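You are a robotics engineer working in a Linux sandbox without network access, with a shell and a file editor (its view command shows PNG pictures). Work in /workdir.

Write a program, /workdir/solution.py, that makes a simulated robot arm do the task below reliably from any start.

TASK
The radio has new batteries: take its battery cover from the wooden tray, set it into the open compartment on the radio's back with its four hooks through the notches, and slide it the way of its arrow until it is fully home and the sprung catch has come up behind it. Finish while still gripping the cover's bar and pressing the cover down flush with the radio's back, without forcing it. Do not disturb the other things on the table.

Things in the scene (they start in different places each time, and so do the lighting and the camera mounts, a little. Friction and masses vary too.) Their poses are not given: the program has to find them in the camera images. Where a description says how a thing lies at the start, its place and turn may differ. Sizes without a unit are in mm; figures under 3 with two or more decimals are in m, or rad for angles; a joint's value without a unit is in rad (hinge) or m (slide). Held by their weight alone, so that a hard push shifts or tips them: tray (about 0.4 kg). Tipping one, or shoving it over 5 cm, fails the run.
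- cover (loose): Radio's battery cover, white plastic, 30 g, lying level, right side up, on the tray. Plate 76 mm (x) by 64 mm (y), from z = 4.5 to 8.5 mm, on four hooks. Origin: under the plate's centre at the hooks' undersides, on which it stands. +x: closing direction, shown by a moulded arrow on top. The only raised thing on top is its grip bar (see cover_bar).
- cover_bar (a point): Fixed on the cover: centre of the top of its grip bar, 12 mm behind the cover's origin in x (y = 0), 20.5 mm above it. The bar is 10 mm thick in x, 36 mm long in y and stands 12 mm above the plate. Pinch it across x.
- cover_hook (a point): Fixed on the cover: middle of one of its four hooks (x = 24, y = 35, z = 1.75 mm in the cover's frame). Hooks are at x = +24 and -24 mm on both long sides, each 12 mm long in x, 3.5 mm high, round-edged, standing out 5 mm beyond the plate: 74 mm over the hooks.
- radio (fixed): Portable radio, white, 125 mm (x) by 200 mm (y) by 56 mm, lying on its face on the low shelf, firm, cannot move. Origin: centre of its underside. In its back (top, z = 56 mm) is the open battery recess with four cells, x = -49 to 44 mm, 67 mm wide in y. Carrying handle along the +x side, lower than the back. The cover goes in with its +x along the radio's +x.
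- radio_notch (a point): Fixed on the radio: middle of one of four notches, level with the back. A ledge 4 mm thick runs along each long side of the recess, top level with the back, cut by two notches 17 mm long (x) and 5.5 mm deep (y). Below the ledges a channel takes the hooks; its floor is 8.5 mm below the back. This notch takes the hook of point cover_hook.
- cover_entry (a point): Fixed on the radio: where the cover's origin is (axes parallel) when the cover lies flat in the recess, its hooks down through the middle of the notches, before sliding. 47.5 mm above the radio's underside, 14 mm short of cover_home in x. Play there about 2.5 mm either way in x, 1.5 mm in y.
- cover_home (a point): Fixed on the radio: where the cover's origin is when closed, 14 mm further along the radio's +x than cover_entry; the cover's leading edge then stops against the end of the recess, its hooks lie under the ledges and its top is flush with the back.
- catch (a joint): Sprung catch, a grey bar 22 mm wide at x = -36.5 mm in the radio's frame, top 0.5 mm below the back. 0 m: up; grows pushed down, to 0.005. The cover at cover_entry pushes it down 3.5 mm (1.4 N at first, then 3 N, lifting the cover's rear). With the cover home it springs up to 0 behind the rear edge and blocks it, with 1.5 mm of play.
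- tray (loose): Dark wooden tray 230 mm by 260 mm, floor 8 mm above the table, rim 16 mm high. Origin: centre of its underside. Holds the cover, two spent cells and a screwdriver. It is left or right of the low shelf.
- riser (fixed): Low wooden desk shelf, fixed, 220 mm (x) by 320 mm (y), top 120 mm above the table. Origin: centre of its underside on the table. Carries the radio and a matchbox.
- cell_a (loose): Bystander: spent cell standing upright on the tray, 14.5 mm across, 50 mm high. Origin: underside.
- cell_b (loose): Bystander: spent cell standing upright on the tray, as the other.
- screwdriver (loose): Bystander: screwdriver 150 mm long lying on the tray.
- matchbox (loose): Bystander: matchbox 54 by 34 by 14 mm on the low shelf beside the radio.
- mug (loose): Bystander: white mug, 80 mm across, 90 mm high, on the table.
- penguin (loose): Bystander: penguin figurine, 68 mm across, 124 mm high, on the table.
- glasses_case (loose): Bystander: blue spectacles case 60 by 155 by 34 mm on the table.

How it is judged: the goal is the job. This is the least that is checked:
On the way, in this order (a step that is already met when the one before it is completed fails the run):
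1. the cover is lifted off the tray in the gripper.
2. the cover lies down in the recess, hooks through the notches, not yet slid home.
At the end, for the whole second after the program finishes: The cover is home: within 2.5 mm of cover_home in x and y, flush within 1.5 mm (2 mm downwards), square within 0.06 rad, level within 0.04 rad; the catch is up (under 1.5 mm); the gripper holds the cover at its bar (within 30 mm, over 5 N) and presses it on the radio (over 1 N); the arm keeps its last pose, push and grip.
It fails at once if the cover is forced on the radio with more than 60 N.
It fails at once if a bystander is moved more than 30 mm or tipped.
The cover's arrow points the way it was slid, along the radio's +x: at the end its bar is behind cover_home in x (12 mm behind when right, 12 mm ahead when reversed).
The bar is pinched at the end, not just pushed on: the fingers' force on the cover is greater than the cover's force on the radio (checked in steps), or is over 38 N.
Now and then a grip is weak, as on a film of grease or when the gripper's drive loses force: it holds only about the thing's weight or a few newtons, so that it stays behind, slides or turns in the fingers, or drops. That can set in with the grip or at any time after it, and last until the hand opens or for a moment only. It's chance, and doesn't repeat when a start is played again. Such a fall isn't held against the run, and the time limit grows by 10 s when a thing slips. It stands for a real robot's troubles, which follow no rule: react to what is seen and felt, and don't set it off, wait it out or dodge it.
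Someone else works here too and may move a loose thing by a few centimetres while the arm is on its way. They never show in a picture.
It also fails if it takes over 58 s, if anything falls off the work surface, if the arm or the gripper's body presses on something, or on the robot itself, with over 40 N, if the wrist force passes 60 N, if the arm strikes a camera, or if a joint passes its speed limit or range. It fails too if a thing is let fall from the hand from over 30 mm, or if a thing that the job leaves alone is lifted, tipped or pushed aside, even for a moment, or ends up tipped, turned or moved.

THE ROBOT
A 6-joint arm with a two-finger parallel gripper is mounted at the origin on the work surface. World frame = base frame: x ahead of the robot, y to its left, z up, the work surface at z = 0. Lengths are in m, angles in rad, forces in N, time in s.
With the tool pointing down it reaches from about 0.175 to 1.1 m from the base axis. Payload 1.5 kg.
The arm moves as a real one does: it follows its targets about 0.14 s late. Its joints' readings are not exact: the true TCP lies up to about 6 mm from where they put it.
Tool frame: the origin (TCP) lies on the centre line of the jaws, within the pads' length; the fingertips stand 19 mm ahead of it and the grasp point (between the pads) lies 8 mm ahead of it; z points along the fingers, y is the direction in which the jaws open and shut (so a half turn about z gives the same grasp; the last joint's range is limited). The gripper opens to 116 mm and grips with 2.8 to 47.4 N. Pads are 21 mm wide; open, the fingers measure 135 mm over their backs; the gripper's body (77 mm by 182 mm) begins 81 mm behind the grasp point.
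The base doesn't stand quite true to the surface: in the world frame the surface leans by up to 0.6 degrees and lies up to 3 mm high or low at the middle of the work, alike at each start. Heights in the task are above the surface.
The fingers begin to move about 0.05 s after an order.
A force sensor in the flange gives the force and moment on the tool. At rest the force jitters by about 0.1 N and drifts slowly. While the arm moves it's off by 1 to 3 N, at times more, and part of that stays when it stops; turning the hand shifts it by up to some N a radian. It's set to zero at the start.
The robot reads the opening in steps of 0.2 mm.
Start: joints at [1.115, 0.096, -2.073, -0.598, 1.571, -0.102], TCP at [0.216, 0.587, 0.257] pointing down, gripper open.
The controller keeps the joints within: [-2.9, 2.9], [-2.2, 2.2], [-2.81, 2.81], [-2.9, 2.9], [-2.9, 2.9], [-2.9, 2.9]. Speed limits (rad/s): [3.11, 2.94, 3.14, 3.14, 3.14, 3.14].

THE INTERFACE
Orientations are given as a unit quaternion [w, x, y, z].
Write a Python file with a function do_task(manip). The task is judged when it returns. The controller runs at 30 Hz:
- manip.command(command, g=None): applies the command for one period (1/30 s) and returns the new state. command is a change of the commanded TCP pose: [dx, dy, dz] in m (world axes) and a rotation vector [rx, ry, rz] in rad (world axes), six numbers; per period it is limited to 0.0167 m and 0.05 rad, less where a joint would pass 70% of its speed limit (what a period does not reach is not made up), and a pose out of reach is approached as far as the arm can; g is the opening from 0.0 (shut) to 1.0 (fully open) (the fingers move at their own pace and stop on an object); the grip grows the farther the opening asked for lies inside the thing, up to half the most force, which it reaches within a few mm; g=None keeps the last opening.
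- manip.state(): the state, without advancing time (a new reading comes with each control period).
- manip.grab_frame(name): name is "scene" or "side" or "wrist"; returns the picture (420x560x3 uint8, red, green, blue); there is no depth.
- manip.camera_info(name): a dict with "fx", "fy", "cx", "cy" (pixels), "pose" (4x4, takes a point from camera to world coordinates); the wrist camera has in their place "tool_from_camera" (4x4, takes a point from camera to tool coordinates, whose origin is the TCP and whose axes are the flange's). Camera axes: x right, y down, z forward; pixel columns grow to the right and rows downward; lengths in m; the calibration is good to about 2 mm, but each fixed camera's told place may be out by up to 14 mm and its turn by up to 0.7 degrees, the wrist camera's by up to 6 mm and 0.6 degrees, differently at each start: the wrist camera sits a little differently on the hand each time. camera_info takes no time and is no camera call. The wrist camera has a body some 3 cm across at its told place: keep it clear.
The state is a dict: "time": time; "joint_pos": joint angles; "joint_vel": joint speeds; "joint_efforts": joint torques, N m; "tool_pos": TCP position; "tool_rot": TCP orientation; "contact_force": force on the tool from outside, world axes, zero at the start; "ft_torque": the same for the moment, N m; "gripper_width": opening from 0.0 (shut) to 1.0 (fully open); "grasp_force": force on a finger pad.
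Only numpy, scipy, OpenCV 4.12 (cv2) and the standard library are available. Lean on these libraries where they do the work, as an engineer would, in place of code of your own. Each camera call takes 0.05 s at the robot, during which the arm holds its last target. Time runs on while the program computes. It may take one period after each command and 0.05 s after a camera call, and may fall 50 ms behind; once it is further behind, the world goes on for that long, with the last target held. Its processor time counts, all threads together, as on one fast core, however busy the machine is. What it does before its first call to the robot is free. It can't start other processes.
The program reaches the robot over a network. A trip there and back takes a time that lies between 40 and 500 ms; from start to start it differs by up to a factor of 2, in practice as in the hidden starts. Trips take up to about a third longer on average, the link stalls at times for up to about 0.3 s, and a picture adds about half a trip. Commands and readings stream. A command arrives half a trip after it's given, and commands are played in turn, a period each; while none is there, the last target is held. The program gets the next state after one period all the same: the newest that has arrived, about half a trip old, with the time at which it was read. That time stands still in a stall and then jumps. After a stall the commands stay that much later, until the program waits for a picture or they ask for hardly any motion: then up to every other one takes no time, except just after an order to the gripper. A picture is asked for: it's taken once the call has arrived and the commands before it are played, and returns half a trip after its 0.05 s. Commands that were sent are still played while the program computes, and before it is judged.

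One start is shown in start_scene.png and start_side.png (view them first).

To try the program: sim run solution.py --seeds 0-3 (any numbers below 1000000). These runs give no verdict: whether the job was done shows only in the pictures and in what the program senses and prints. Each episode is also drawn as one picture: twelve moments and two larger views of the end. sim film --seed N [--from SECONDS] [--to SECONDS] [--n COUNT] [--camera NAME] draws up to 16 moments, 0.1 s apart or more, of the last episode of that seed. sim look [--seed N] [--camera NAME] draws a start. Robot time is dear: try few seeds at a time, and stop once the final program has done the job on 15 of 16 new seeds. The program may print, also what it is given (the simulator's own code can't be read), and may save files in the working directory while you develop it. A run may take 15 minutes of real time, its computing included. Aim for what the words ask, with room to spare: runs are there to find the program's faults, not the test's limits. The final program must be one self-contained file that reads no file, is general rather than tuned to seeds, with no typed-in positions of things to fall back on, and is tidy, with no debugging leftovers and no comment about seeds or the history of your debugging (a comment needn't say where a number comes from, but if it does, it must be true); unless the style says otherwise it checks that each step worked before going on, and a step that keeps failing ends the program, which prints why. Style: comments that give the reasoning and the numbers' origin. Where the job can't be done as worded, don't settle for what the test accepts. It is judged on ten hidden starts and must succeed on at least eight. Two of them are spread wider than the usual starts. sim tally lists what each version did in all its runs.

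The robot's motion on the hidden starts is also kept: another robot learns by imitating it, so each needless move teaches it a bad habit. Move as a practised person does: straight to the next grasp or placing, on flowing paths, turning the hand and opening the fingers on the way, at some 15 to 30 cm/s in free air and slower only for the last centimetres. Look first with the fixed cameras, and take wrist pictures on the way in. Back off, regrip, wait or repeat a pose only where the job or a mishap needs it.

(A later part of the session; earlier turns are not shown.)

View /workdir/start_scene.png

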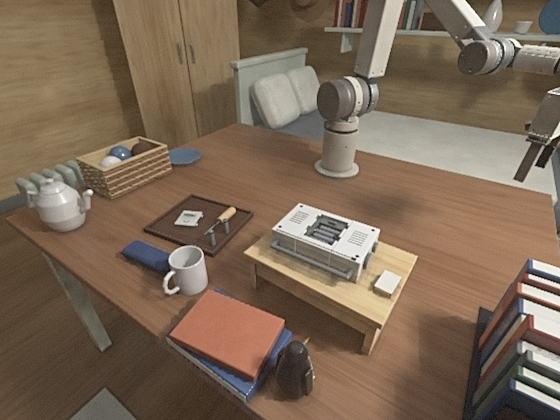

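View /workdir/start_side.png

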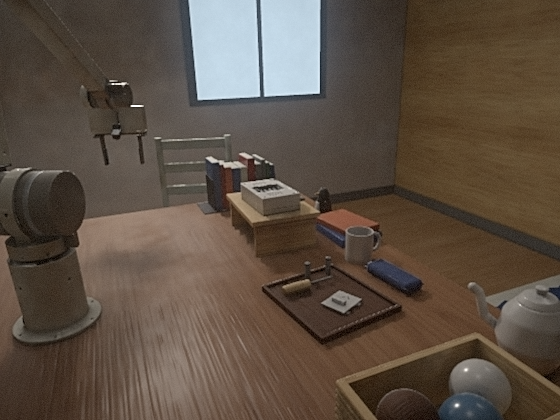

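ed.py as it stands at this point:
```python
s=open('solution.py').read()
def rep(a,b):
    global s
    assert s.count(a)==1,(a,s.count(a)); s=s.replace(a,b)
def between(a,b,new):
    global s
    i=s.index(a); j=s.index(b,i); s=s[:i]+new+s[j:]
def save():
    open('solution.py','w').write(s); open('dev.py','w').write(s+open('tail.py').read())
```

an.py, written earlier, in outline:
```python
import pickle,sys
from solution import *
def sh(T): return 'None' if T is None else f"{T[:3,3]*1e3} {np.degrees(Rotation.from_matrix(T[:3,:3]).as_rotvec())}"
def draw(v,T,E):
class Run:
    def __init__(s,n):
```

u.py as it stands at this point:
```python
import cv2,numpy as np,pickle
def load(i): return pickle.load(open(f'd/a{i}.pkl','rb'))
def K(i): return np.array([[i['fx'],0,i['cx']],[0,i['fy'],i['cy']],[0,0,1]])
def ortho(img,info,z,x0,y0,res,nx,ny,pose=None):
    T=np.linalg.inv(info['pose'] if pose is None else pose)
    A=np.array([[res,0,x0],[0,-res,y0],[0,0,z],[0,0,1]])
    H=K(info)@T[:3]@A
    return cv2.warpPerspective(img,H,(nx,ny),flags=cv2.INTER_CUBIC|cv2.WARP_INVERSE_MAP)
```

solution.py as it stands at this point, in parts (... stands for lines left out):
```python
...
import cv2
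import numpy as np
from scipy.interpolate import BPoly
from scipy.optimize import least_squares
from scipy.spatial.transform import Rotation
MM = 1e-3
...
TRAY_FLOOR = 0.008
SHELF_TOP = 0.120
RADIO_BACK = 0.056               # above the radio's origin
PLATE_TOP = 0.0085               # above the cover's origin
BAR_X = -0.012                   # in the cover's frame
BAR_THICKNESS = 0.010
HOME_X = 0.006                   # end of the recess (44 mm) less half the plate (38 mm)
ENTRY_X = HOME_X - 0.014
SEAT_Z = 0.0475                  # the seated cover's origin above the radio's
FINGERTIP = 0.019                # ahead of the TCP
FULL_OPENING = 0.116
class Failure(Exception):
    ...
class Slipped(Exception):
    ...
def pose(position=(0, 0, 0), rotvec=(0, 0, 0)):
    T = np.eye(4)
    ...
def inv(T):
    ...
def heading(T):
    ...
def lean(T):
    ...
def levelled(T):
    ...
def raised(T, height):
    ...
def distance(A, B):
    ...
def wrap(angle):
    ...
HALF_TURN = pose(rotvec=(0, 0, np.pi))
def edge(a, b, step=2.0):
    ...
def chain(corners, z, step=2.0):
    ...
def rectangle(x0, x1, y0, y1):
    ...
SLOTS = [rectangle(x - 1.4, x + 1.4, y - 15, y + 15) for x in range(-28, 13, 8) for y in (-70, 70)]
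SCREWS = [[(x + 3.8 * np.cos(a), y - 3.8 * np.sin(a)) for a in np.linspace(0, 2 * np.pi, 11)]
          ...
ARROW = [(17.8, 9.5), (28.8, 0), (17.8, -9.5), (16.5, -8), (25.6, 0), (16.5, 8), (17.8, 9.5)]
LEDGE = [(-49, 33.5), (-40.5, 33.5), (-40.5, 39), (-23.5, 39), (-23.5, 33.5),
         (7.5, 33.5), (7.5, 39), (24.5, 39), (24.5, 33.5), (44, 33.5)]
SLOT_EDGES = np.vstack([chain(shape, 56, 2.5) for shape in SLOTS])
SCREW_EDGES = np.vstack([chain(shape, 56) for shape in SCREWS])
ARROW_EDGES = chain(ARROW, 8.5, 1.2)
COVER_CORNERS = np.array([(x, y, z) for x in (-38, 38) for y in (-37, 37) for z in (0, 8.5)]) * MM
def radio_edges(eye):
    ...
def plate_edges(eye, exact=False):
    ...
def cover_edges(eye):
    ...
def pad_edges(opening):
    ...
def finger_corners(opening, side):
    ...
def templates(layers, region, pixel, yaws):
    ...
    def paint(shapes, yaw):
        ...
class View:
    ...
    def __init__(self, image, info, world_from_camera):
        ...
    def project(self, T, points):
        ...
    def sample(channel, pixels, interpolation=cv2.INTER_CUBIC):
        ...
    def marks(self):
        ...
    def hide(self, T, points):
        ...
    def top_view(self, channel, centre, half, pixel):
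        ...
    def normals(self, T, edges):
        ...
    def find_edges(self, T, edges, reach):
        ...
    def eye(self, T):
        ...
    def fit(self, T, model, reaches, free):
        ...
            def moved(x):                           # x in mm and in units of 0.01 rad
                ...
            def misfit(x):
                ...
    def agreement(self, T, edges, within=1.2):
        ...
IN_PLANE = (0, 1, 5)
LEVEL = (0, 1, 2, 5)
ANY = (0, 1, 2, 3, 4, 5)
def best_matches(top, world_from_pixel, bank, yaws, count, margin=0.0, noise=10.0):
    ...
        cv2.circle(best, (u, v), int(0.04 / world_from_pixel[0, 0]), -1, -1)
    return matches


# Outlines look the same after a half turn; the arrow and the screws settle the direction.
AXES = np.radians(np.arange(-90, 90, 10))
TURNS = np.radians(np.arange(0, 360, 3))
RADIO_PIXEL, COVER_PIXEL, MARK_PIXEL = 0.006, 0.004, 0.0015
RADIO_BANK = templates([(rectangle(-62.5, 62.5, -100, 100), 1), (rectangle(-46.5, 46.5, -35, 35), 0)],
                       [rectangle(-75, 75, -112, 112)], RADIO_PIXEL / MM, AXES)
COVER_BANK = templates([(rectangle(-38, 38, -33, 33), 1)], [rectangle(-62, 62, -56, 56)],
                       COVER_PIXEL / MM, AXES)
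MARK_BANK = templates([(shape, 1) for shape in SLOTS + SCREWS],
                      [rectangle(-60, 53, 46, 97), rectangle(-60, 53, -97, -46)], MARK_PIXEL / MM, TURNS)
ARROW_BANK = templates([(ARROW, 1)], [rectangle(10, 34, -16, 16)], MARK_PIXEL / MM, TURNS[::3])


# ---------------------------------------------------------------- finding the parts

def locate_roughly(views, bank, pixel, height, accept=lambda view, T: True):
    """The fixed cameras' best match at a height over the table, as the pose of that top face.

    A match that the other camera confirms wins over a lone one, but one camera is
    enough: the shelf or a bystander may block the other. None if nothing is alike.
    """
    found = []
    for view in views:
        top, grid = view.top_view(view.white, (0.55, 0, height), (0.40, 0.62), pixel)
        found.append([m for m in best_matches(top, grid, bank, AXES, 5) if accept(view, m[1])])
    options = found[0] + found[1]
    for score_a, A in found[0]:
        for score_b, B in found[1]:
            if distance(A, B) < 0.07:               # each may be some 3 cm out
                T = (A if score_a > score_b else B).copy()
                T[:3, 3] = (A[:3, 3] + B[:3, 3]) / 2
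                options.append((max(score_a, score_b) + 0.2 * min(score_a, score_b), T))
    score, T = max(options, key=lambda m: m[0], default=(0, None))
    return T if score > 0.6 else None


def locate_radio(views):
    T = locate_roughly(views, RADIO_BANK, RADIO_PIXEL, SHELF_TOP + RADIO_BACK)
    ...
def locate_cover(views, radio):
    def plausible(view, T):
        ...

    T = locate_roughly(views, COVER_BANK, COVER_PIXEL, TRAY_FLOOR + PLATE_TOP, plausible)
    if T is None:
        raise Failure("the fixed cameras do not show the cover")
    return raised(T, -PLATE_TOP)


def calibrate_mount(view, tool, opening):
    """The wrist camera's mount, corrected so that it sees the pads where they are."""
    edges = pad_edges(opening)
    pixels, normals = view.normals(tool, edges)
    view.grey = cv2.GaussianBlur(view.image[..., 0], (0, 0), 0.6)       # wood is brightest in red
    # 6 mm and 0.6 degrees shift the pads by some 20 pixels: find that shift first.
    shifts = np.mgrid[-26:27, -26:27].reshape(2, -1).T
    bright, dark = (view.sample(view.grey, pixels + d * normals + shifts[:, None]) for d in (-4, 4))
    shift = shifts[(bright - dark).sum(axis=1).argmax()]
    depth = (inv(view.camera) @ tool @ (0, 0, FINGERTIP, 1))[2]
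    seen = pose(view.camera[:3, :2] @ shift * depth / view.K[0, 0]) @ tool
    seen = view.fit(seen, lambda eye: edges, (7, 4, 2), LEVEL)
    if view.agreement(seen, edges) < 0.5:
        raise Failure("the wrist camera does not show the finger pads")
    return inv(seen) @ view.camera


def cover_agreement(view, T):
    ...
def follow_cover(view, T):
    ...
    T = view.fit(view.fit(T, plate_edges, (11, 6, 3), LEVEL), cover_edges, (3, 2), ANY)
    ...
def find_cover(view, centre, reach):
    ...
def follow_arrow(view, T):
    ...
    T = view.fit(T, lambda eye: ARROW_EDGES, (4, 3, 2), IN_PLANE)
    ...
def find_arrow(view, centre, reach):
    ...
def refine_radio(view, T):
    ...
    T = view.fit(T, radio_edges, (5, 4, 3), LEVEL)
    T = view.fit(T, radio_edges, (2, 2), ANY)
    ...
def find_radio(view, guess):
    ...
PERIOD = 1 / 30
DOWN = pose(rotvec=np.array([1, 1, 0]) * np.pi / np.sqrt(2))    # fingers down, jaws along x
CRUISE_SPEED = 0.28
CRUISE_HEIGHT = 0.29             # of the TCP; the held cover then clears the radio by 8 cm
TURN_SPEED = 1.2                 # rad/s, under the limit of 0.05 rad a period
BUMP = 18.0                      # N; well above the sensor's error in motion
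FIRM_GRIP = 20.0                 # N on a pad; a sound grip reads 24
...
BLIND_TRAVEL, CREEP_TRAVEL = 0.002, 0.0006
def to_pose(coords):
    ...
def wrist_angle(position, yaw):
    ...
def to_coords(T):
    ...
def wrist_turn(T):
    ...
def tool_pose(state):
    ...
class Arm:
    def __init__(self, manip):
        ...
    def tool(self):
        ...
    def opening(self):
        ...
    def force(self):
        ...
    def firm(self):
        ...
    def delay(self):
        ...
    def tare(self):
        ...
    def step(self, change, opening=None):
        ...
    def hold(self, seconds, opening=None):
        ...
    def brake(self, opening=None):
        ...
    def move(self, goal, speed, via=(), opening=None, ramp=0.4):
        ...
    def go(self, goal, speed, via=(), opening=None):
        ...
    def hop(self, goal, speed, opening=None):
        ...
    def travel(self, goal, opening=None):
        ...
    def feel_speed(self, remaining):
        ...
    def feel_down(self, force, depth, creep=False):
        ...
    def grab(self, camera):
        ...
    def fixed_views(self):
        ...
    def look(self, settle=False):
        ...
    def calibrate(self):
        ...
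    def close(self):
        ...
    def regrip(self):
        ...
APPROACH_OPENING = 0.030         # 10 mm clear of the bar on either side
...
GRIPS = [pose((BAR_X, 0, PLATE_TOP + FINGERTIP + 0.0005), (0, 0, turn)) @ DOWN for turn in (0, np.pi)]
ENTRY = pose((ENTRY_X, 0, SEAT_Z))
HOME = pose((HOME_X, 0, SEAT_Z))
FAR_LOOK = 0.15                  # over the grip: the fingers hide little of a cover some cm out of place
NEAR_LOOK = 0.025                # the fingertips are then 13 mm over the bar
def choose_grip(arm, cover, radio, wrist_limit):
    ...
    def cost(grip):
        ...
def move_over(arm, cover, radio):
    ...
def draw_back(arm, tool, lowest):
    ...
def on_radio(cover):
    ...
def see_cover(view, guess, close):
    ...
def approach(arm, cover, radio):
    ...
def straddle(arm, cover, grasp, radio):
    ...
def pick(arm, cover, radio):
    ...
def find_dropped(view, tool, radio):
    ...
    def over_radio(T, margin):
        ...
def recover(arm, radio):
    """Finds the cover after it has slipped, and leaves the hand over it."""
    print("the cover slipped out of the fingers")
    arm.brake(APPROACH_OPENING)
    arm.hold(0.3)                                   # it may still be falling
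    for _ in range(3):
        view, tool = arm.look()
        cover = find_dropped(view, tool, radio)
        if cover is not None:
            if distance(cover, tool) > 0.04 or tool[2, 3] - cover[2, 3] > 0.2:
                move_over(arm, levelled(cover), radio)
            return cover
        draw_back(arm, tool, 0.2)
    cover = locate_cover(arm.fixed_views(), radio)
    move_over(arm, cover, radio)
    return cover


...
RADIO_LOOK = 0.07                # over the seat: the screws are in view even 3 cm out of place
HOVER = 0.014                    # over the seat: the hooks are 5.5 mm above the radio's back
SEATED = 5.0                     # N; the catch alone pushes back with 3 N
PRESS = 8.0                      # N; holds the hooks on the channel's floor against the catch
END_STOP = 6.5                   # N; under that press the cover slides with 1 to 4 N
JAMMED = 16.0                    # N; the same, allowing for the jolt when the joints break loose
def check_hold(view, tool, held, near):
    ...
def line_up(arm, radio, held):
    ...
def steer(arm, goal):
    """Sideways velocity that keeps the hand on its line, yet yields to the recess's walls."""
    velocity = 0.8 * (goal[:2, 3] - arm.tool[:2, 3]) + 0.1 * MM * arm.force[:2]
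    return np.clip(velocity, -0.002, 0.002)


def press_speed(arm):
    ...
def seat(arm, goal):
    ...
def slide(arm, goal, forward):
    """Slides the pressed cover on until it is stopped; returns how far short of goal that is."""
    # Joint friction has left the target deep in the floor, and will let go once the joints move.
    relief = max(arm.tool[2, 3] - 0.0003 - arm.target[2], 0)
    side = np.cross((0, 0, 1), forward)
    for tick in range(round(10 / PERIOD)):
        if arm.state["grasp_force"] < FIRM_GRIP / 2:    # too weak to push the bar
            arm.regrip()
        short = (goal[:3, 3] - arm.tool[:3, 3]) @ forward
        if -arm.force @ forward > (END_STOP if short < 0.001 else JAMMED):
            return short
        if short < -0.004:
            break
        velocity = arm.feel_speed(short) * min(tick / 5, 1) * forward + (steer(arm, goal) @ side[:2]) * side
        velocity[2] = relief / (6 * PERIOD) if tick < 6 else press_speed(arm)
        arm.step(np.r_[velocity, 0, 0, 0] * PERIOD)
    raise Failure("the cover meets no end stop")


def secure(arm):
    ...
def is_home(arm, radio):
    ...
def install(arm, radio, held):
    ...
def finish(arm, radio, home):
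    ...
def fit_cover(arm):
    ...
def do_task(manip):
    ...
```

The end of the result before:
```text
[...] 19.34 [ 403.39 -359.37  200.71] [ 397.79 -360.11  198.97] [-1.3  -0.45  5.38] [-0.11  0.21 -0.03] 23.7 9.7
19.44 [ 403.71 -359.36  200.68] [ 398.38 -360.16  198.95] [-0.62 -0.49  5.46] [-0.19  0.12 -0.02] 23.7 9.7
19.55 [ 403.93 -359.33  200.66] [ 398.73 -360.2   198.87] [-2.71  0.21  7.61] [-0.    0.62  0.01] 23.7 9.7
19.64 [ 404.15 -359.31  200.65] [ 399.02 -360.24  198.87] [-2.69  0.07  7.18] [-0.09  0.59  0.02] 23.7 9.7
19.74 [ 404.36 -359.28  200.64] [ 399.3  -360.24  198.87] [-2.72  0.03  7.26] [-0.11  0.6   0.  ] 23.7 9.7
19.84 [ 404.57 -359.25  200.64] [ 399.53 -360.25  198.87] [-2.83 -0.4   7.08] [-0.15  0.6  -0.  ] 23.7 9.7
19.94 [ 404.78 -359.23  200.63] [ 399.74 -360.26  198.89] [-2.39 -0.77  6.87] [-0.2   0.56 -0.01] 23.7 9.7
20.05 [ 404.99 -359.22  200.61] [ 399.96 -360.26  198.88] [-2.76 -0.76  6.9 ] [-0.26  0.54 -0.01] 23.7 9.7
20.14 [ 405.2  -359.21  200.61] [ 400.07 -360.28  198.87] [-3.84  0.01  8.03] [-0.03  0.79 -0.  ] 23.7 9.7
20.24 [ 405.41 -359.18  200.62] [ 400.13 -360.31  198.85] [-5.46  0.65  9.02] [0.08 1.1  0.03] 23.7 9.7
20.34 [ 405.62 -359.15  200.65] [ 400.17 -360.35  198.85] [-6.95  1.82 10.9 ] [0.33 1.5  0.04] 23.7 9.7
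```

```bash
cd /workdir; python3 - <<'E'
from ed import *
rep('''0.1 * MM * arm.force[:2]
    return np.clip(velocity, -0.002, 0.002)''','''0.05 * MM / arm.delay * arm.force[:2]
    return np.clip(velocity, -0.004, 0.004)''')
rep('''        velocity = arm.feel_speed(short) * min(tick / 5, 1) * forward + (steer(arm, goal) @ side[:2]) * side
''','''        # A joint that sticks while the others move wedges the cover: ease off until it follows.
        ease = min(tick / 5, np.clip(2 - np.linalg.norm(arm.force) / BUMP, 0.25, 1))
        velocity = ease * arm.feel_speed(short) * forward + (steer(arm, goal) @ side[:2]) * side
''')
save()
E
mkdir -p L; for s in $(seq 100 159); do for c in scene side; do f=$(sim look --seed $s --camera $c | awk '{print $2}'); mv $f L/${s}_$c.png; done; done
cat > an5.py <<'E'
from an import *
import solution as S
D=[pickle.load(open(f'd/a{i}.pkl','rb')) for i in range(16)]
info={}
for c in('scene','side'):
    P=np.array([d[c+'_info']['pose'] for d in D]);T=pose(P[:,:3,3].mean(0),Rotation.from_matrix(P[:,:3,:3]).mean().as_rotvec());info[c]=dict(D[0][c+'_info'],pose=T)
tiles=[]
for s in range(100,160):
    V=[View(cv2.imread(f'L/{s}_{c}.png')[:,:,::-1],info[c],info[c]['pose']) for c in('scene','side')]
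    try: r=locate_radio(V);c=locate_cover(V,r)
    except Failure as e: print(s,e);continue
    sc=[[round(best_matches(*v.top_view(v.white,raised(T,h)[:3,3],(.2,.2) if h>.02 else (.13,.13),p),B,AXES,1)[0][0],2) for v in V] for T,h,p,B in((r,.056,RADIO_PIXEL,RADIO_BANK),(c,.0085,COVER_PIXEL,COVER_BANK))]
    print(s,r[:2,3],round(np.degrees(heading(r))),c[:2,3],round(np.degrees(heading(c))),round(distance(r,c),2),sc)
    im=V[0].image.astype('u1')[:,:,::-1].copy()
    for T,h,col in((r,.056,(0,0,255)),(c,.008,(0,255,0))): cv2.circle(im,tuple(int(x) for x in V[0].project(T,np.array([[0,0,h]]))[0]),22,col,2)
    cv2.putText(im,str(s),(90,130),0,.9,(0,255,255),2);tiles.append(cv2.resize(im[100:340,80:500],(294,168),interpolation=cv2.INTER_AREA))
while len(tiles)%6:tiles.append(tiles[0]*0)
cv2.imwrite('m.png',np.vstack([np.hstack(tiles[i:i+6]) for i in range(0,len(tiles),6)]))
E
python3 an5.py
```

View /workdir/m.png

```text
100 [0.58 0.22] -10 [ 0.57 -0.22] 40 0.43 [[0.8, 0.71], [0.83, 0.95]]
101 [ 0.53 -0.35] 0 [0.56 0.07] 0 0.42 [[0.76, 0.64], [0.84, 0.73]]
102 [0.42 0.19] 0 [ 0.46 -0.22] 30 0.41 [[0.74, 0.71], [0.86, 0.92]]
103 [ 0.62 -0.25] 10 [0.5  0.13] -20 0.39 [[0.78, 0.62], [0.85, 0.89]]
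104 [0.56 0.24] 0 [ 0.55 -0.22] 0 0.47 [[0.73, 0.74], [0.88, 0.94]]
105 [0.41 0.27] -10 [ 0.45 -0.24] 10 0.51 [[0.64, 0.59], [0.81, 0.92]]
106 [ 0.54 -0.29] 10 [0.59 0.04] -40 0.33 [[0.72, 0.8], [0.9, 0.53]]
107 [0.45 0.28] 0 [ 0.45 -0.29] 0 0.56 [[0.8, 0.66], [0.8, 0.91]]
108 [0.61 0.2 ] 0 [ 0.6  -0.18] -20 0.39 [[0.79, 0.79], [0.92, 0.94]]
109 [ 0.52 -0.2 ] 0 [0.47 0.22] 10 0.42 [[0.79, 0.73], [0.85, 0.76]]
110 [ 0.46 -0.23] -10 [0.5  0.18] 30 0.41 [[0.73, 0.73], [0.82, 0.57]]
111 [0.42 0.16] -10 [ 0.47 -0.35] 30 0.51 [[0.74, 0.74], [0.85, 0.94]]
112 [0.51 0.18] 0 [ 0.54 -0.18] -30 0.36 [[0.78, 0.69], [0.89, 0.9]]
113 [0.41 0.21] 0 [ 0.54 -0.35] 10 0.57 [[0.72, 0.7], [0.87, 0.94]]
114 [ 0.5  -0.26] 10 [0.49 0.14] 0 0.4 [[0.7, 0.66], [0.88, 0.62]]
115 [ 0.54 -0.17] 10 [0.61 0.26] -20 0.43 [[0.8, 0.65], [0.86, 0.69]]
116 [0.42 0.24] 20 [ 0.46 -0.22] 10 0.47 [[0.64, 0.69], [0.85, 0.89]]
117 [0.53 0.16] -20 [ 0.48 -0.22] 20 0.39 [[0.71, 0.75], [0.89, 0.94]]
118 [ 0.46 -0.37] 0 [0.58 0.28] 40 0.66 [[0.86, 0.67], [0.78, 0.91]]
119 [0.46 0.1 ] -10 [ 0.41 -0.27] -10 0.37 [[0.78, 0.71], [0.89, 0.93]]
120 [0.59 0.21] 0 [ 0.54 -0.16] -20 0.38 [[0.8, 0.55], [0.92, 0.88]]
121 [0.47 0.16] 10 [ 0.47 -0.3 ] 10 0.46 [[0.6, 0.62], [0.87, 0.93]]
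122 [0.46 0.23] 0 [ 0.47 -0.18] 0 0.41 [[0.8, 0.67], [0.88, 0.92]]
123 [ 0.43 -0.19] 0 [0.45 0.11] -20 0.3 [[0.64, 0.75], [0.89, 0.45]]
124 [ 0.39 -0.29] 20 [0.55 0.15] 30 0.46 [[0.81, 0.73], [0.92, 0.64]]
125 [0.58 0.19] -10 [ 0.56 -0.22] -10 0.42 [[0.82, 0.76], [0.9, 0.93]]
126 [0.45 0.16] 0 [ 0.5  -0.26] 0 0.42 [[0.82, 0.69], [0.86, 0.91]]
127 [0.42 0.26] 20 [ 0.45 -0.2 ] -20 0.47 [[0.84, 0.67], [0.92, 0.92]]
128 [ 0.52 -0.19] 0 [ 0.46 -0.48] 80 0.3 [[0.81, 0.66], [0.8, 0.48]]
129 [ 0.49 -0.15] 0 [0.58 0.19] -10 0.35 [[0.8, 0.66], [0.76, 0.57]]
130 [ 0.45 -0.33] 0 [0.55 0.1 ] -30 0.44 [[0.66, 0.68], [0.86, 0.59]]
131 [0.55 0.22] 0 [ 0.48 -0.33] -10 0.56 [[0.85, 0.67], [0.91, 0.9]]
132 [ 0.44 -0.23] 0 [0.37 0.19] 30 0.42 [[0.83, 0.69], [0.89, 0.87]]
133 [0.53 0.11] 0 [ 0.42 -0.33] 30 0.46 [[0.81, 0.69], [0.91, 0.96]]
134 [ 0.48 -0.23] 0 [0.54 0.11] 0 0.35 [[0.82, 0.69], [0.86, 0.46]]
135 [0.43 0.25] 0 [ 0.4  -0.35] 0 0.6 [[0.83, 0.55], [0.88, 0.92]]
136 [0.58 0.22] -10 [ 0.59 -0.31] 20 0.53 [[0.71, 0.7], [0.87, 0.94]]
137 [0.47 0.19] 10 [ 0.52 -0.35] 10 0.54 [[0.86, 0.68], [0.89, 0.93]]
138 [0.48 0.22] 0 [ 0.49 -0.16] -20 0.37 [[0.8, 0.64], [0.82, 0.89]]
139 [0.52 0.16] -20 [ 0.59 -0.34] -30 0.51 [[0.77, 0.67], [0.9, 0.91]]
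140 [0.53 0.19] -20 [ 0.59 -0.27] 10 0.47 [[0.75, 0.69], [0.9, 0.93]]
141 [ 0.58 -0.21] -10 [0.55 0.2 ] -10 0.41 [[0.85, 0.69], [0.72, 0.64]]
142 [ 0.6 -0.2] 10 [0.53 0.12] 10 0.33 [[0.77, 0.73], [0.89, 0.7]]
143 [0.4  0.28] 0 [ 0.48 -0.18] -10 0.46 [[0.84, 0.71], [0.86, 0.93]]
144 [ 0.46 -0.22] -20 [0.48 0.13] 20 0.35 [[0.83, 0.63], [0.89, 0.5]]
145 [0.43 0.17] -10 [ 0.43 -0.36] 10 0.53 [[0.78, 0.66], [0.89, 0.92]]
146 [0.42 0.15] -10 [ 0.6  -0.27] 0 0.46 [[0.75, 0.76], [0.86, 0.92]]
147 [ 0.52 -0.29] -10 [0.58 0.04] 20 0.34 [[0.67, 0.69], [0.88, 0.52]]
148 [ 0.44 -0.19] 20 [0.47 0.18] -10 0.36 [[0.81, 0.74], [0.88, 0.5]]
149 [0.44 0.2 ] 20 [ 0.51 -0.25] 30 0.45 [[0.77, 0.75], [0.92, 0.91]]
150 [0.42 0.28] 10 [ 0.47 -0.24] -10 0.52 [[0.72, 0.65], [0.87, 0.92]]
151 [ 0.41 -0.35] 10 [0.45 0.16] 0 0.51 [[0.88, 0.73], [0.89, 0.85]]
152 [ 0.52 -0.1 ] 10 [0.54 0.24] 20 0.34 [[0.8, 0.75], [0.76, 0.48]]
153 [0.52 0.23] 0 [ 0.47 -0.13] 20 0.36 [[0.79, 0.76], [0.89, 0.92]]
154 [0.47 0.15] 0 [ 0.52 -0.32] 20 0.47 [[0.74, 0.71], [0.86, 0.9]]
155 [0.47 0.24] -10 [ 0.62 -0.25] -10 0.51 [[0.63, 0.65], [0.91, 0.92]]
156 [ 0.47 -0.32] -20 [0.55 0.12] -30 0.45 [[0.73, 0.7], [0.91, 0.78]]
157 [ 0.52 -0.33] -10 [0.55 0.09] -20 0.42 [[0.85, 0.71], [0.87, 0.6]]
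158 [ 0.51 -0.32] 0 [0.54 0.17] -10 0.49 [[0.79, 0.73], [0.9, 0.87]]
159 [ 0.5  -0.26] -10 [ 0.72 -0.54] 30 0.35 [[0.75, 0.7], [0.58, 0.74]]
```

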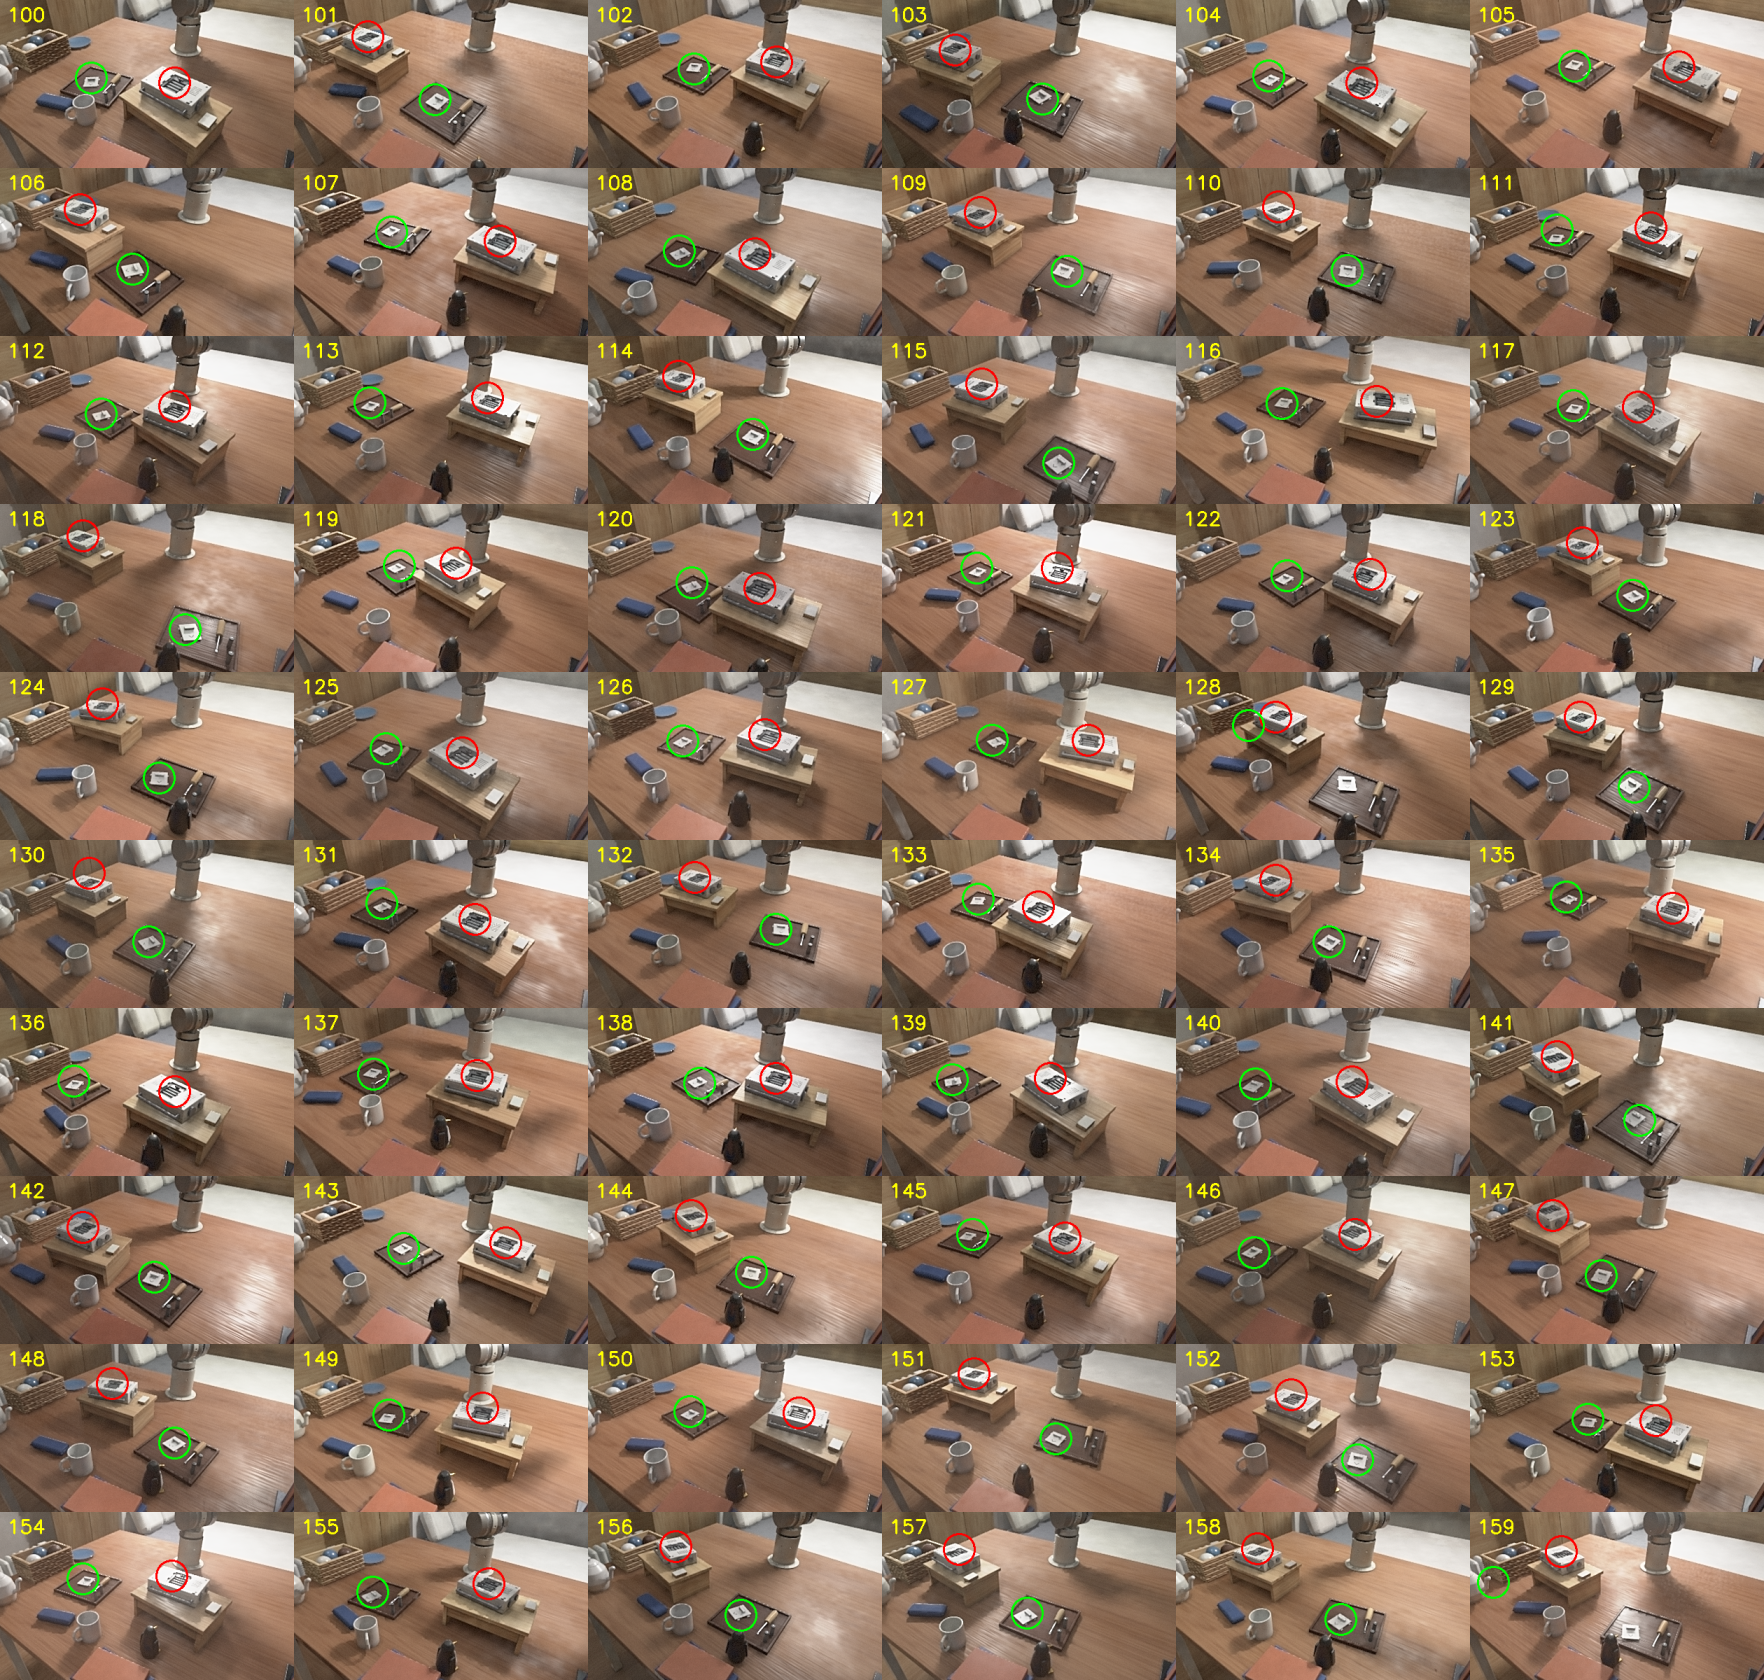

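```bash
cd /workdir; python3 - <<'E'
from ed import *
between("def locate_roughly","def calibrate_mount",'''def table_matches(view, channel, bank, pixel, height, count):
    """Matches anywhere over the table in front of the arm, at a height."""
    top, grid = view.top_view(channel, (0.55, 0, height), (0.40, 0.62), pixel)
    return best_matches(top, grid, bank, AXES, count)


def consensus(scene, side, name):
    """The best of the two fixed cameras' matches.

    One that the other camera confirms wins over a lone one, but one camera is enough:
    the shelf or a bystander may block the other.
    """
    options = scene + side
    for score_a, A in scene:
        for score_b, B in side:
            if distance(A, B) < 0.07:               # each may be some 3 cm out
                T = (A if score_a > score_b else B).copy()
                T[:3, 3] = (A[:3, 3] + B[:3, 3]) / 2
                options.append((max(score_a, score_b) + 0.2 * min(score_a, score_b), T))
    score, T = max(options, key=lambda m: m[0], default=(0, None))
    if score < 0.55:
        raise Failure(f"the fixed cameras do not show the {name}")
    return T


def locate_radio(views):
    matches = [table_matches(v, v.white, RADIO_BANK, RADIO_PIXEL, SHELF_TOP + RADIO_BACK, 3) for v in views]
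    return raised(consensus(*matches, "radio"), -RADIO_BACK)


def locate_cover(views, radio):
    """Other small white things are about, so the cover must be on the tray and off the shelf."""
    matches = []
    for view in views:
        # Red less blue tells the tray from the table even under glare, which adds to both.
        drab = view.image[..., 2] - view.image[..., 0]
        trays = table_matches(view, drab, TRAY_BANK, TRAY_PIXEL, TRAY_FLOOR, 6)
        eye, rated = view.camera[:3, 3], []
        for score, T in table_matches(view, view.white, COVER_BANK, COVER_PIXEL, TRAY_FLOOR + PLATE_TOP, 8):
            at_shelf_height = pose(eye + (T[:3, 3] - eye) * (eye[2] - SHELF_TOP) / (eye[2] - T[2, 3]))
            if min(distance(T, radio), distance(at_shelf_height, radio)) > 0.2:
                tray = max((s for s, tray in trays if distance(tray, T) < 0.11), default=0)
                rated.append((score + 0.5 * tray, T))
        matches.append(rated)
    return raised(consensus(*matches, "cover"), -PLATE_TOP)


''')
rep("RADIO_PIXEL, COVER_PIXEL, MARK_PIXEL = 0.006, 0.004, 0.0015\n","""TRAY_PIXEL, RADIO_PIXEL, COVER_PIXEL, MARK_PIXEL = 0.012, 0.006, 0.004, 0.0015
TRAY_BANK = templates([(rectangle(-115, 115, -130, 130), 1)], [rectangle(-155, 155, -170, 170)],
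                      TRAY_PIXEL / MM, AXES)
""")
rep('''    cover = locate_cover(arm.fixed_views(), radio)
    move_over(arm, cover, radio)
    return cover
''','''    raise Failure("the dropped cover is not to be seen lying right side up")
''')
save()
E
cat > an6.py <<'E'
from an import *
import solution as S,time
D=[pickle.load(open(f'd/a{i}.pkl','rb')) for i in range(16)]
info={}
for c in('scene','side'):
    P=np.array([d[c+'_info']['pose'] for d in D]);T=pose(P[:,:3,3].mean(0),Rotation.from_matrix(P[:,:3,:3]).mean().as_rotvec());info[c]=dict(D[0][c+'_info'],pose=T)
o=S.consensus;got={}
def con(a,b,n):
    T=o(a,b,n);got[n]=([round(max([s for s,U in m if distance(U,T)<.13],default=0),2) for m in(a,b)],max([(round(s,2),tuple(U[:2,3].round(2).tolist())) for s,U in a+b if distance(U,T)>.13]));return T
S.consensus=con
for s in list(range(16))+list(range(100,160)):
    V=[View(cv2.imread(f'L/{s}_{c}.png')[:,:,::-1],info[c],info[c]['pose']) if s>=100 else View(D[s][c],D[s][c+'_info'],D[s][c+'_info']['pose']) for c in('scene','side')]
    t=time.process_time();r=locate_radio(V);c=locate_cover(V,r)
    g=got['cover'];h=got['radio'];print(s,c[:2,3],g,'margin %.2f'%(max(g[0])-g[1][0]),'radio margin %.2f'%(max(h[0])-h[1][0]),round(time.process_time()-t,2))
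E
python3 an6.py | sort -k1,1n | awk '{print}' 
```

```text
0 [ 0.44 -0.18] ([1.22, 1.27], (1.08, (0.68, -0.56))) margin 0.19 radio margin 0.22 0.83
1 [0.59 0.1 ] ([1.31, 0], (1.06, (0.7, -0.56))) margin 0.25 radio margin 0.30 0.81
2 [ 0.48 -0.33] ([1.26, 1.26], (1.05, (0.72, -0.54))) margin 0.21 radio margin 0.29 0.79
3 [0.42 0.23] ([1.07, 0.88], (1.08, (0.7, -0.54))) margin -0.01 radio margin 0.35 0.79
4 [ 0.65 -0.2 ] ([1.11, 1.21], (1.09, (0.69, -0.56))) margin 0.12 radio margin 0.28 0.8
5 [0.41 0.3 ] ([1.21, 1.19], (0.89, (0.57, 0.02))) margin 0.32 radio margin 0.22 0.82
6 [ 0.47 -0.17] ([1.12, 1.28], (1.05, (0.72, -0.53))) margin 0.23 radio margin 0.37 0.75
7 [0.56 0.2 ] ([1.15, 0], (1.07, (0.71, -0.53))) margin 0.08 radio margin 0.33 0.76
8 [ 0.54 -0.32] ([1.16, 1.27], (1.06, (0.69, -0.56))) margin 0.21 radio margin 0.28 0.75
9 [0.48 0.18] ([1.19, 1.08], (1.04, (0.69, -0.55))) margin 0.15 radio margin 0.21 0.76
10 [ 0.52 -0.23] ([1.26, 1.28], (1.08, (0.7, -0.53))) margin 0.20 radio margin 0.25 0.75
11 [ 0.39 -0.31] ([1.21, 1.27], (1.07, (0.71, -0.53))) margin 0.20 radio margin 0.23 0.77
12 [0.59 0.19] ([1.22, 1.24], (0.75, (0.7, -0.54))) margin 0.49 radio margin 0.23 0.78
13 [0.55 0.22] ([1.23, 0.91], (1.05, (0.7, -0.55))) margin 0.18 radio margin 0.29 0.78
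14 [0.59 0.22] ([1.22, 1.15], (1.06, (0.71, -0.54))) margin 0.16 radio margin 0.21 0.78
15 [ 0.57 -0.28] ([1.24, 1.27], (1.02, (0.7, -0.54))) margin 0.25 radio margin 0.25 0.72
100 [ 0.57 -0.22] ([0.83, 1.26], (1.07, (0.69, -0.55))) margin 0.19 radio margin 0.28 0.72
101 [0.56 0.07] ([1.17, 0.62], (1.07, (0.69, -0.56))) margin 0.10 radio margin 0.28 0.74
102 [ 0.46 -0.22] ([1.25, 1.32], (0.87, (0.95, -0.43))) margin 0.45 radio margin 0.20 0.72
103 [0.5  0.13] ([1.14, 1.17], (1.05, (0.71, -0.53))) margin 0.12 radio margin 0.34 0.67
104 [ 0.55 -0.22] ([1.27, 1.25], (1.05, (0.71, -0.55))) margin 0.22 radio margin 0.24 0.68
105 [ 0.45 -0.24] ([1.17, 1.34], (1.08, (0.68, -0.54))) margin 0.26 radio margin 0.12 0.68
106 [0.59 0.04] ([1.18, 0], (1.04, (0.72, -0.54))) margin 0.14 radio margin 0.25 0.7
107 [ 0.45 -0.29] ([1.17, 1.23], (1.07, (0.69, -0.55))) margin 0.16 radio margin 0.28 0.7
108 [ 0.6  -0.18] ([1.18, 1.24], (1.05, (0.69, -0.56))) margin 0.19 radio margin 0.29 0.72
109 [0.47 0.22] ([1.15, 0.76], (1.01, (0.7, -0.54))) margin 0.14 radio margin 0.31 0.73
110 [0.5  0.18] ([1.17, 0], (1.05, (0.73, -0.54))) margin 0.12 radio margin 0.13 0.74
111 [ 0.47 -0.35] ([1.25, 1.33], (1.07, (0.68, -0.56))) margin 0.26 radio margin 0.17 0.73
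112 [ 0.54 -0.18] ([0.89, 1.25], (1.04, (0.71, -0.52))) margin 0.21 radio margin 0.27 0.72
113 [ 0.54 -0.35] ([1.23, 1.26], (1.04, (0.7, -0.56))) margin 0.22 radio margin 0.20 0.69
114 [0.5  0.15] ([1.21, 0], (1.08, (0.7, -0.54))) margin 0.13 radio margin 0.17 0.69
115 [0.61 0.26] ([1.19, 0.83], (1.09, (0.7, -0.54))) margin 0.10 radio margin 0.27 0.69
116 [ 0.46 -0.22] ([1.18, 1.26], (1.05, (0.69, -0.57))) margin 0.21 radio margin 0.06 0.68
117 [ 0.48 -0.22] ([1.17, 1.26], (1.08, (0.69, -0.56))) margin 0.18 radio margin 0.24 0.68
118 [0.58 0.28] ([1.1, 1.2], (1.04, (0.71, -0.55))) margin 0.16 radio margin 0.33 0.69
119 [ 0.41 -0.27] ([1.19, 1.27], (1.0, (0.71, -0.54))) margin 0.27 radio margin 0.26 0.68
120 [ 0.54 -0.16] ([0.92, 1.18], (1.08, (0.7, -0.54))) margin 0.10 radio margin 0.26 0.68
121 [ 0.47 -0.3 ] ([1.23, 1.27], (1.05, (0.69, -0.57))) margin 0.22 radio margin 0.11 0.69
122 [ 0.47 -0.18] ([1.21, 1.22], (1.05, (0.71, -0.55))) margin 0.17 radio margin 0.28 0.7
123 [0.45 0.11] ([1.27, 0], (0.92, (0.57, 0.25))) margin 0.35 radio margin 0.23 0.7
124 [0.55 0.15] ([1.23, 0], (1.08, (0.67, -0.55))) margin 0.15 radio margin 0.29 0.7
125 [ 0.56 -0.22] ([1.18, 1.26], (1.08, (0.71, -0.54))) margin 0.18 radio margin 0.28 0.63
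126 [ 0.5  -0.26] ([1.23, 1.25], (1.06, (0.69, -0.56))) margin 0.19 radio margin 0.24 0.47
127 [ 0.45 -0.2 ] ([1.27, 1.29], (1.06, (0.69, -0.56))) margin 0.23 radio margin 0.34 0.46
128 [0.54 0.2 ] ([1.18, 0], (1.06, (0.69, -0.56))) margin 0.12 radio margin 0.30 0.59
129 [0.58 0.17] ([1.1, 0], (1.01, (0.67, -0.58))) margin 0.09 radio margin 0.30 0.69
130 [0.55 0.1 ] ([1.17, 0], (1.04, (0.65, -0.57))) margin 0.13 radio margin 0.17 0.65
131 [ 0.48 -0.33] ([1.28, 1.29], (1.11, (0.65, -0.55))) margin 0.18 radio margin 0.31 0.55
132 [0.36 0.21] ([1.22, 0], (1.09, (0.7, -0.55))) margin 0.13 radio margin 0.32 0.74
133 [ 0.42 -0.33] ([1.23, 1.34], (1.06, (0.66, -0.58))) margin 0.28 radio margin 0.26 0.73
134 [0.54 0.11] ([1.16, 0], (1.06, (0.68, -0.55))) margin 0.10 radio margin 0.34 0.74
135 [ 0.4  -0.35] ([1.21, 1.3], (1.08, (0.7, -0.54))) margin 0.22 radio margin 0.21 0.75
136 [ 0.59 -0.31] ([1.16, 1.24], (1.06, (0.7, -0.53))) margin 0.18 radio margin 0.22 0.72
137 [ 0.52 -0.35] ([1.21, 1.28], (1.02, (0.73, -0.52))) margin 0.26 radio margin 0.28 0.72
138 [ 0.49 -0.16] ([1.18, 1.24], (1.09, (0.7, -0.54))) margin 0.15 radio margin 0.31 0.72
139 [ 0.59 -0.34] ([1.23, 1.27], (1.03, (0.71, -0.57))) margin 0.24 radio margin 0.23 0.72
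140 [ 0.59 -0.27] ([0.9, 1.24], (1.05, (0.7, -0.56))) margin 0.19 radio margin 0.15 0.73
141 [0.55 0.2 ] ([1.03, 0.63], (1.03, (0.7, -0.56))) margin 0.00 radio margin 0.27 0.71
142 [0.54 0.12] ([1.26, 0], (1.01, (0.71, -0.54))) margin 0.25 radio margin 0.31 0.73
143 [ 0.48 -0.18] ([1.22, 1.23], (1.07, (0.68, -0.56))) margin 0.16 radio margin 0.29 0.72
144 [0.48 0.13] ([1.21, 0], (1.05, (0.71, -0.54))) margin 0.16 radio margin 0.24 0.71
145 [ 0.43 -0.36] ([1.26, 1.28], (1.05, (0.71, -0.54))) margin 0.23 radio margin 0.24 0.76
146 [ 0.6  -0.27] ([1.09, 1.22], (1.05, (0.72, -0.53))) margin 0.17 radio margin 0.26 0.72
147 [0.58 0.04] ([1.18, 0], (1.01, (0.75, -0.52))) margin 0.17 radio margin 0.12 0.7
148 [0.47 0.18] ([1.16, 0], (1.04, (0.71, -0.56))) margin 0.12 radio margin 0.30 0.7
149 [ 0.51 -0.25] ([1.34, 1.31], (1.02, (0.71, -0.52))) margin 0.32 radio margin 0.27 0.71
150 [ 0.47 -0.24] ([1.27, 1.3], (1.06, (0.68, -0.58))) margin 0.24 radio margin 0.22 0.69
151 [0.45 0.16] ([1.26, 0.85], (1.05, (0.7, -0.56))) margin 0.21 radio margin 0.33 0.69
152 [0.54 0.24] ([1.1, 0], (1.05, (0.71, -0.55))) margin 0.05 radio margin 0.25 0.7
153 [ 0.47 -0.13] ([1.19, 1.19], (1.04, (0.69, -0.57))) margin 0.15 radio margin 0.28 0.7
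154 [ 0.52 -0.32] ([1.24, 1.24], (1.05, (0.7, -0.55))) margin 0.19 radio margin 0.21 0.7
155 [ 0.62 -0.25] ([1.23, 1.26], (0.89, (0.95, -0.41))) margin 0.37 radio margin 0.09 0.7
156 [0.55 0.12] ([1.18, 0.78], (1.06, (0.7, -0.54))) margin 0.12 radio margin 0.20 0.72
157 [0.55 0.09] ([1.15, 0.6], (1.06, (0.67, -0.54))) margin 0.09 radio margin 0.32 0.73
158 [0.54 0.17] ([1.24, 1.14], (1.06, (0.66, -0.55))) margin 0.18 radio margin 0.23 0.74
159 [ 0.72 -0.54] ([0.54, 1.06], (0.93, (0.61, 0.19))) margin 0.13 radio margin 0.20 0.75
```

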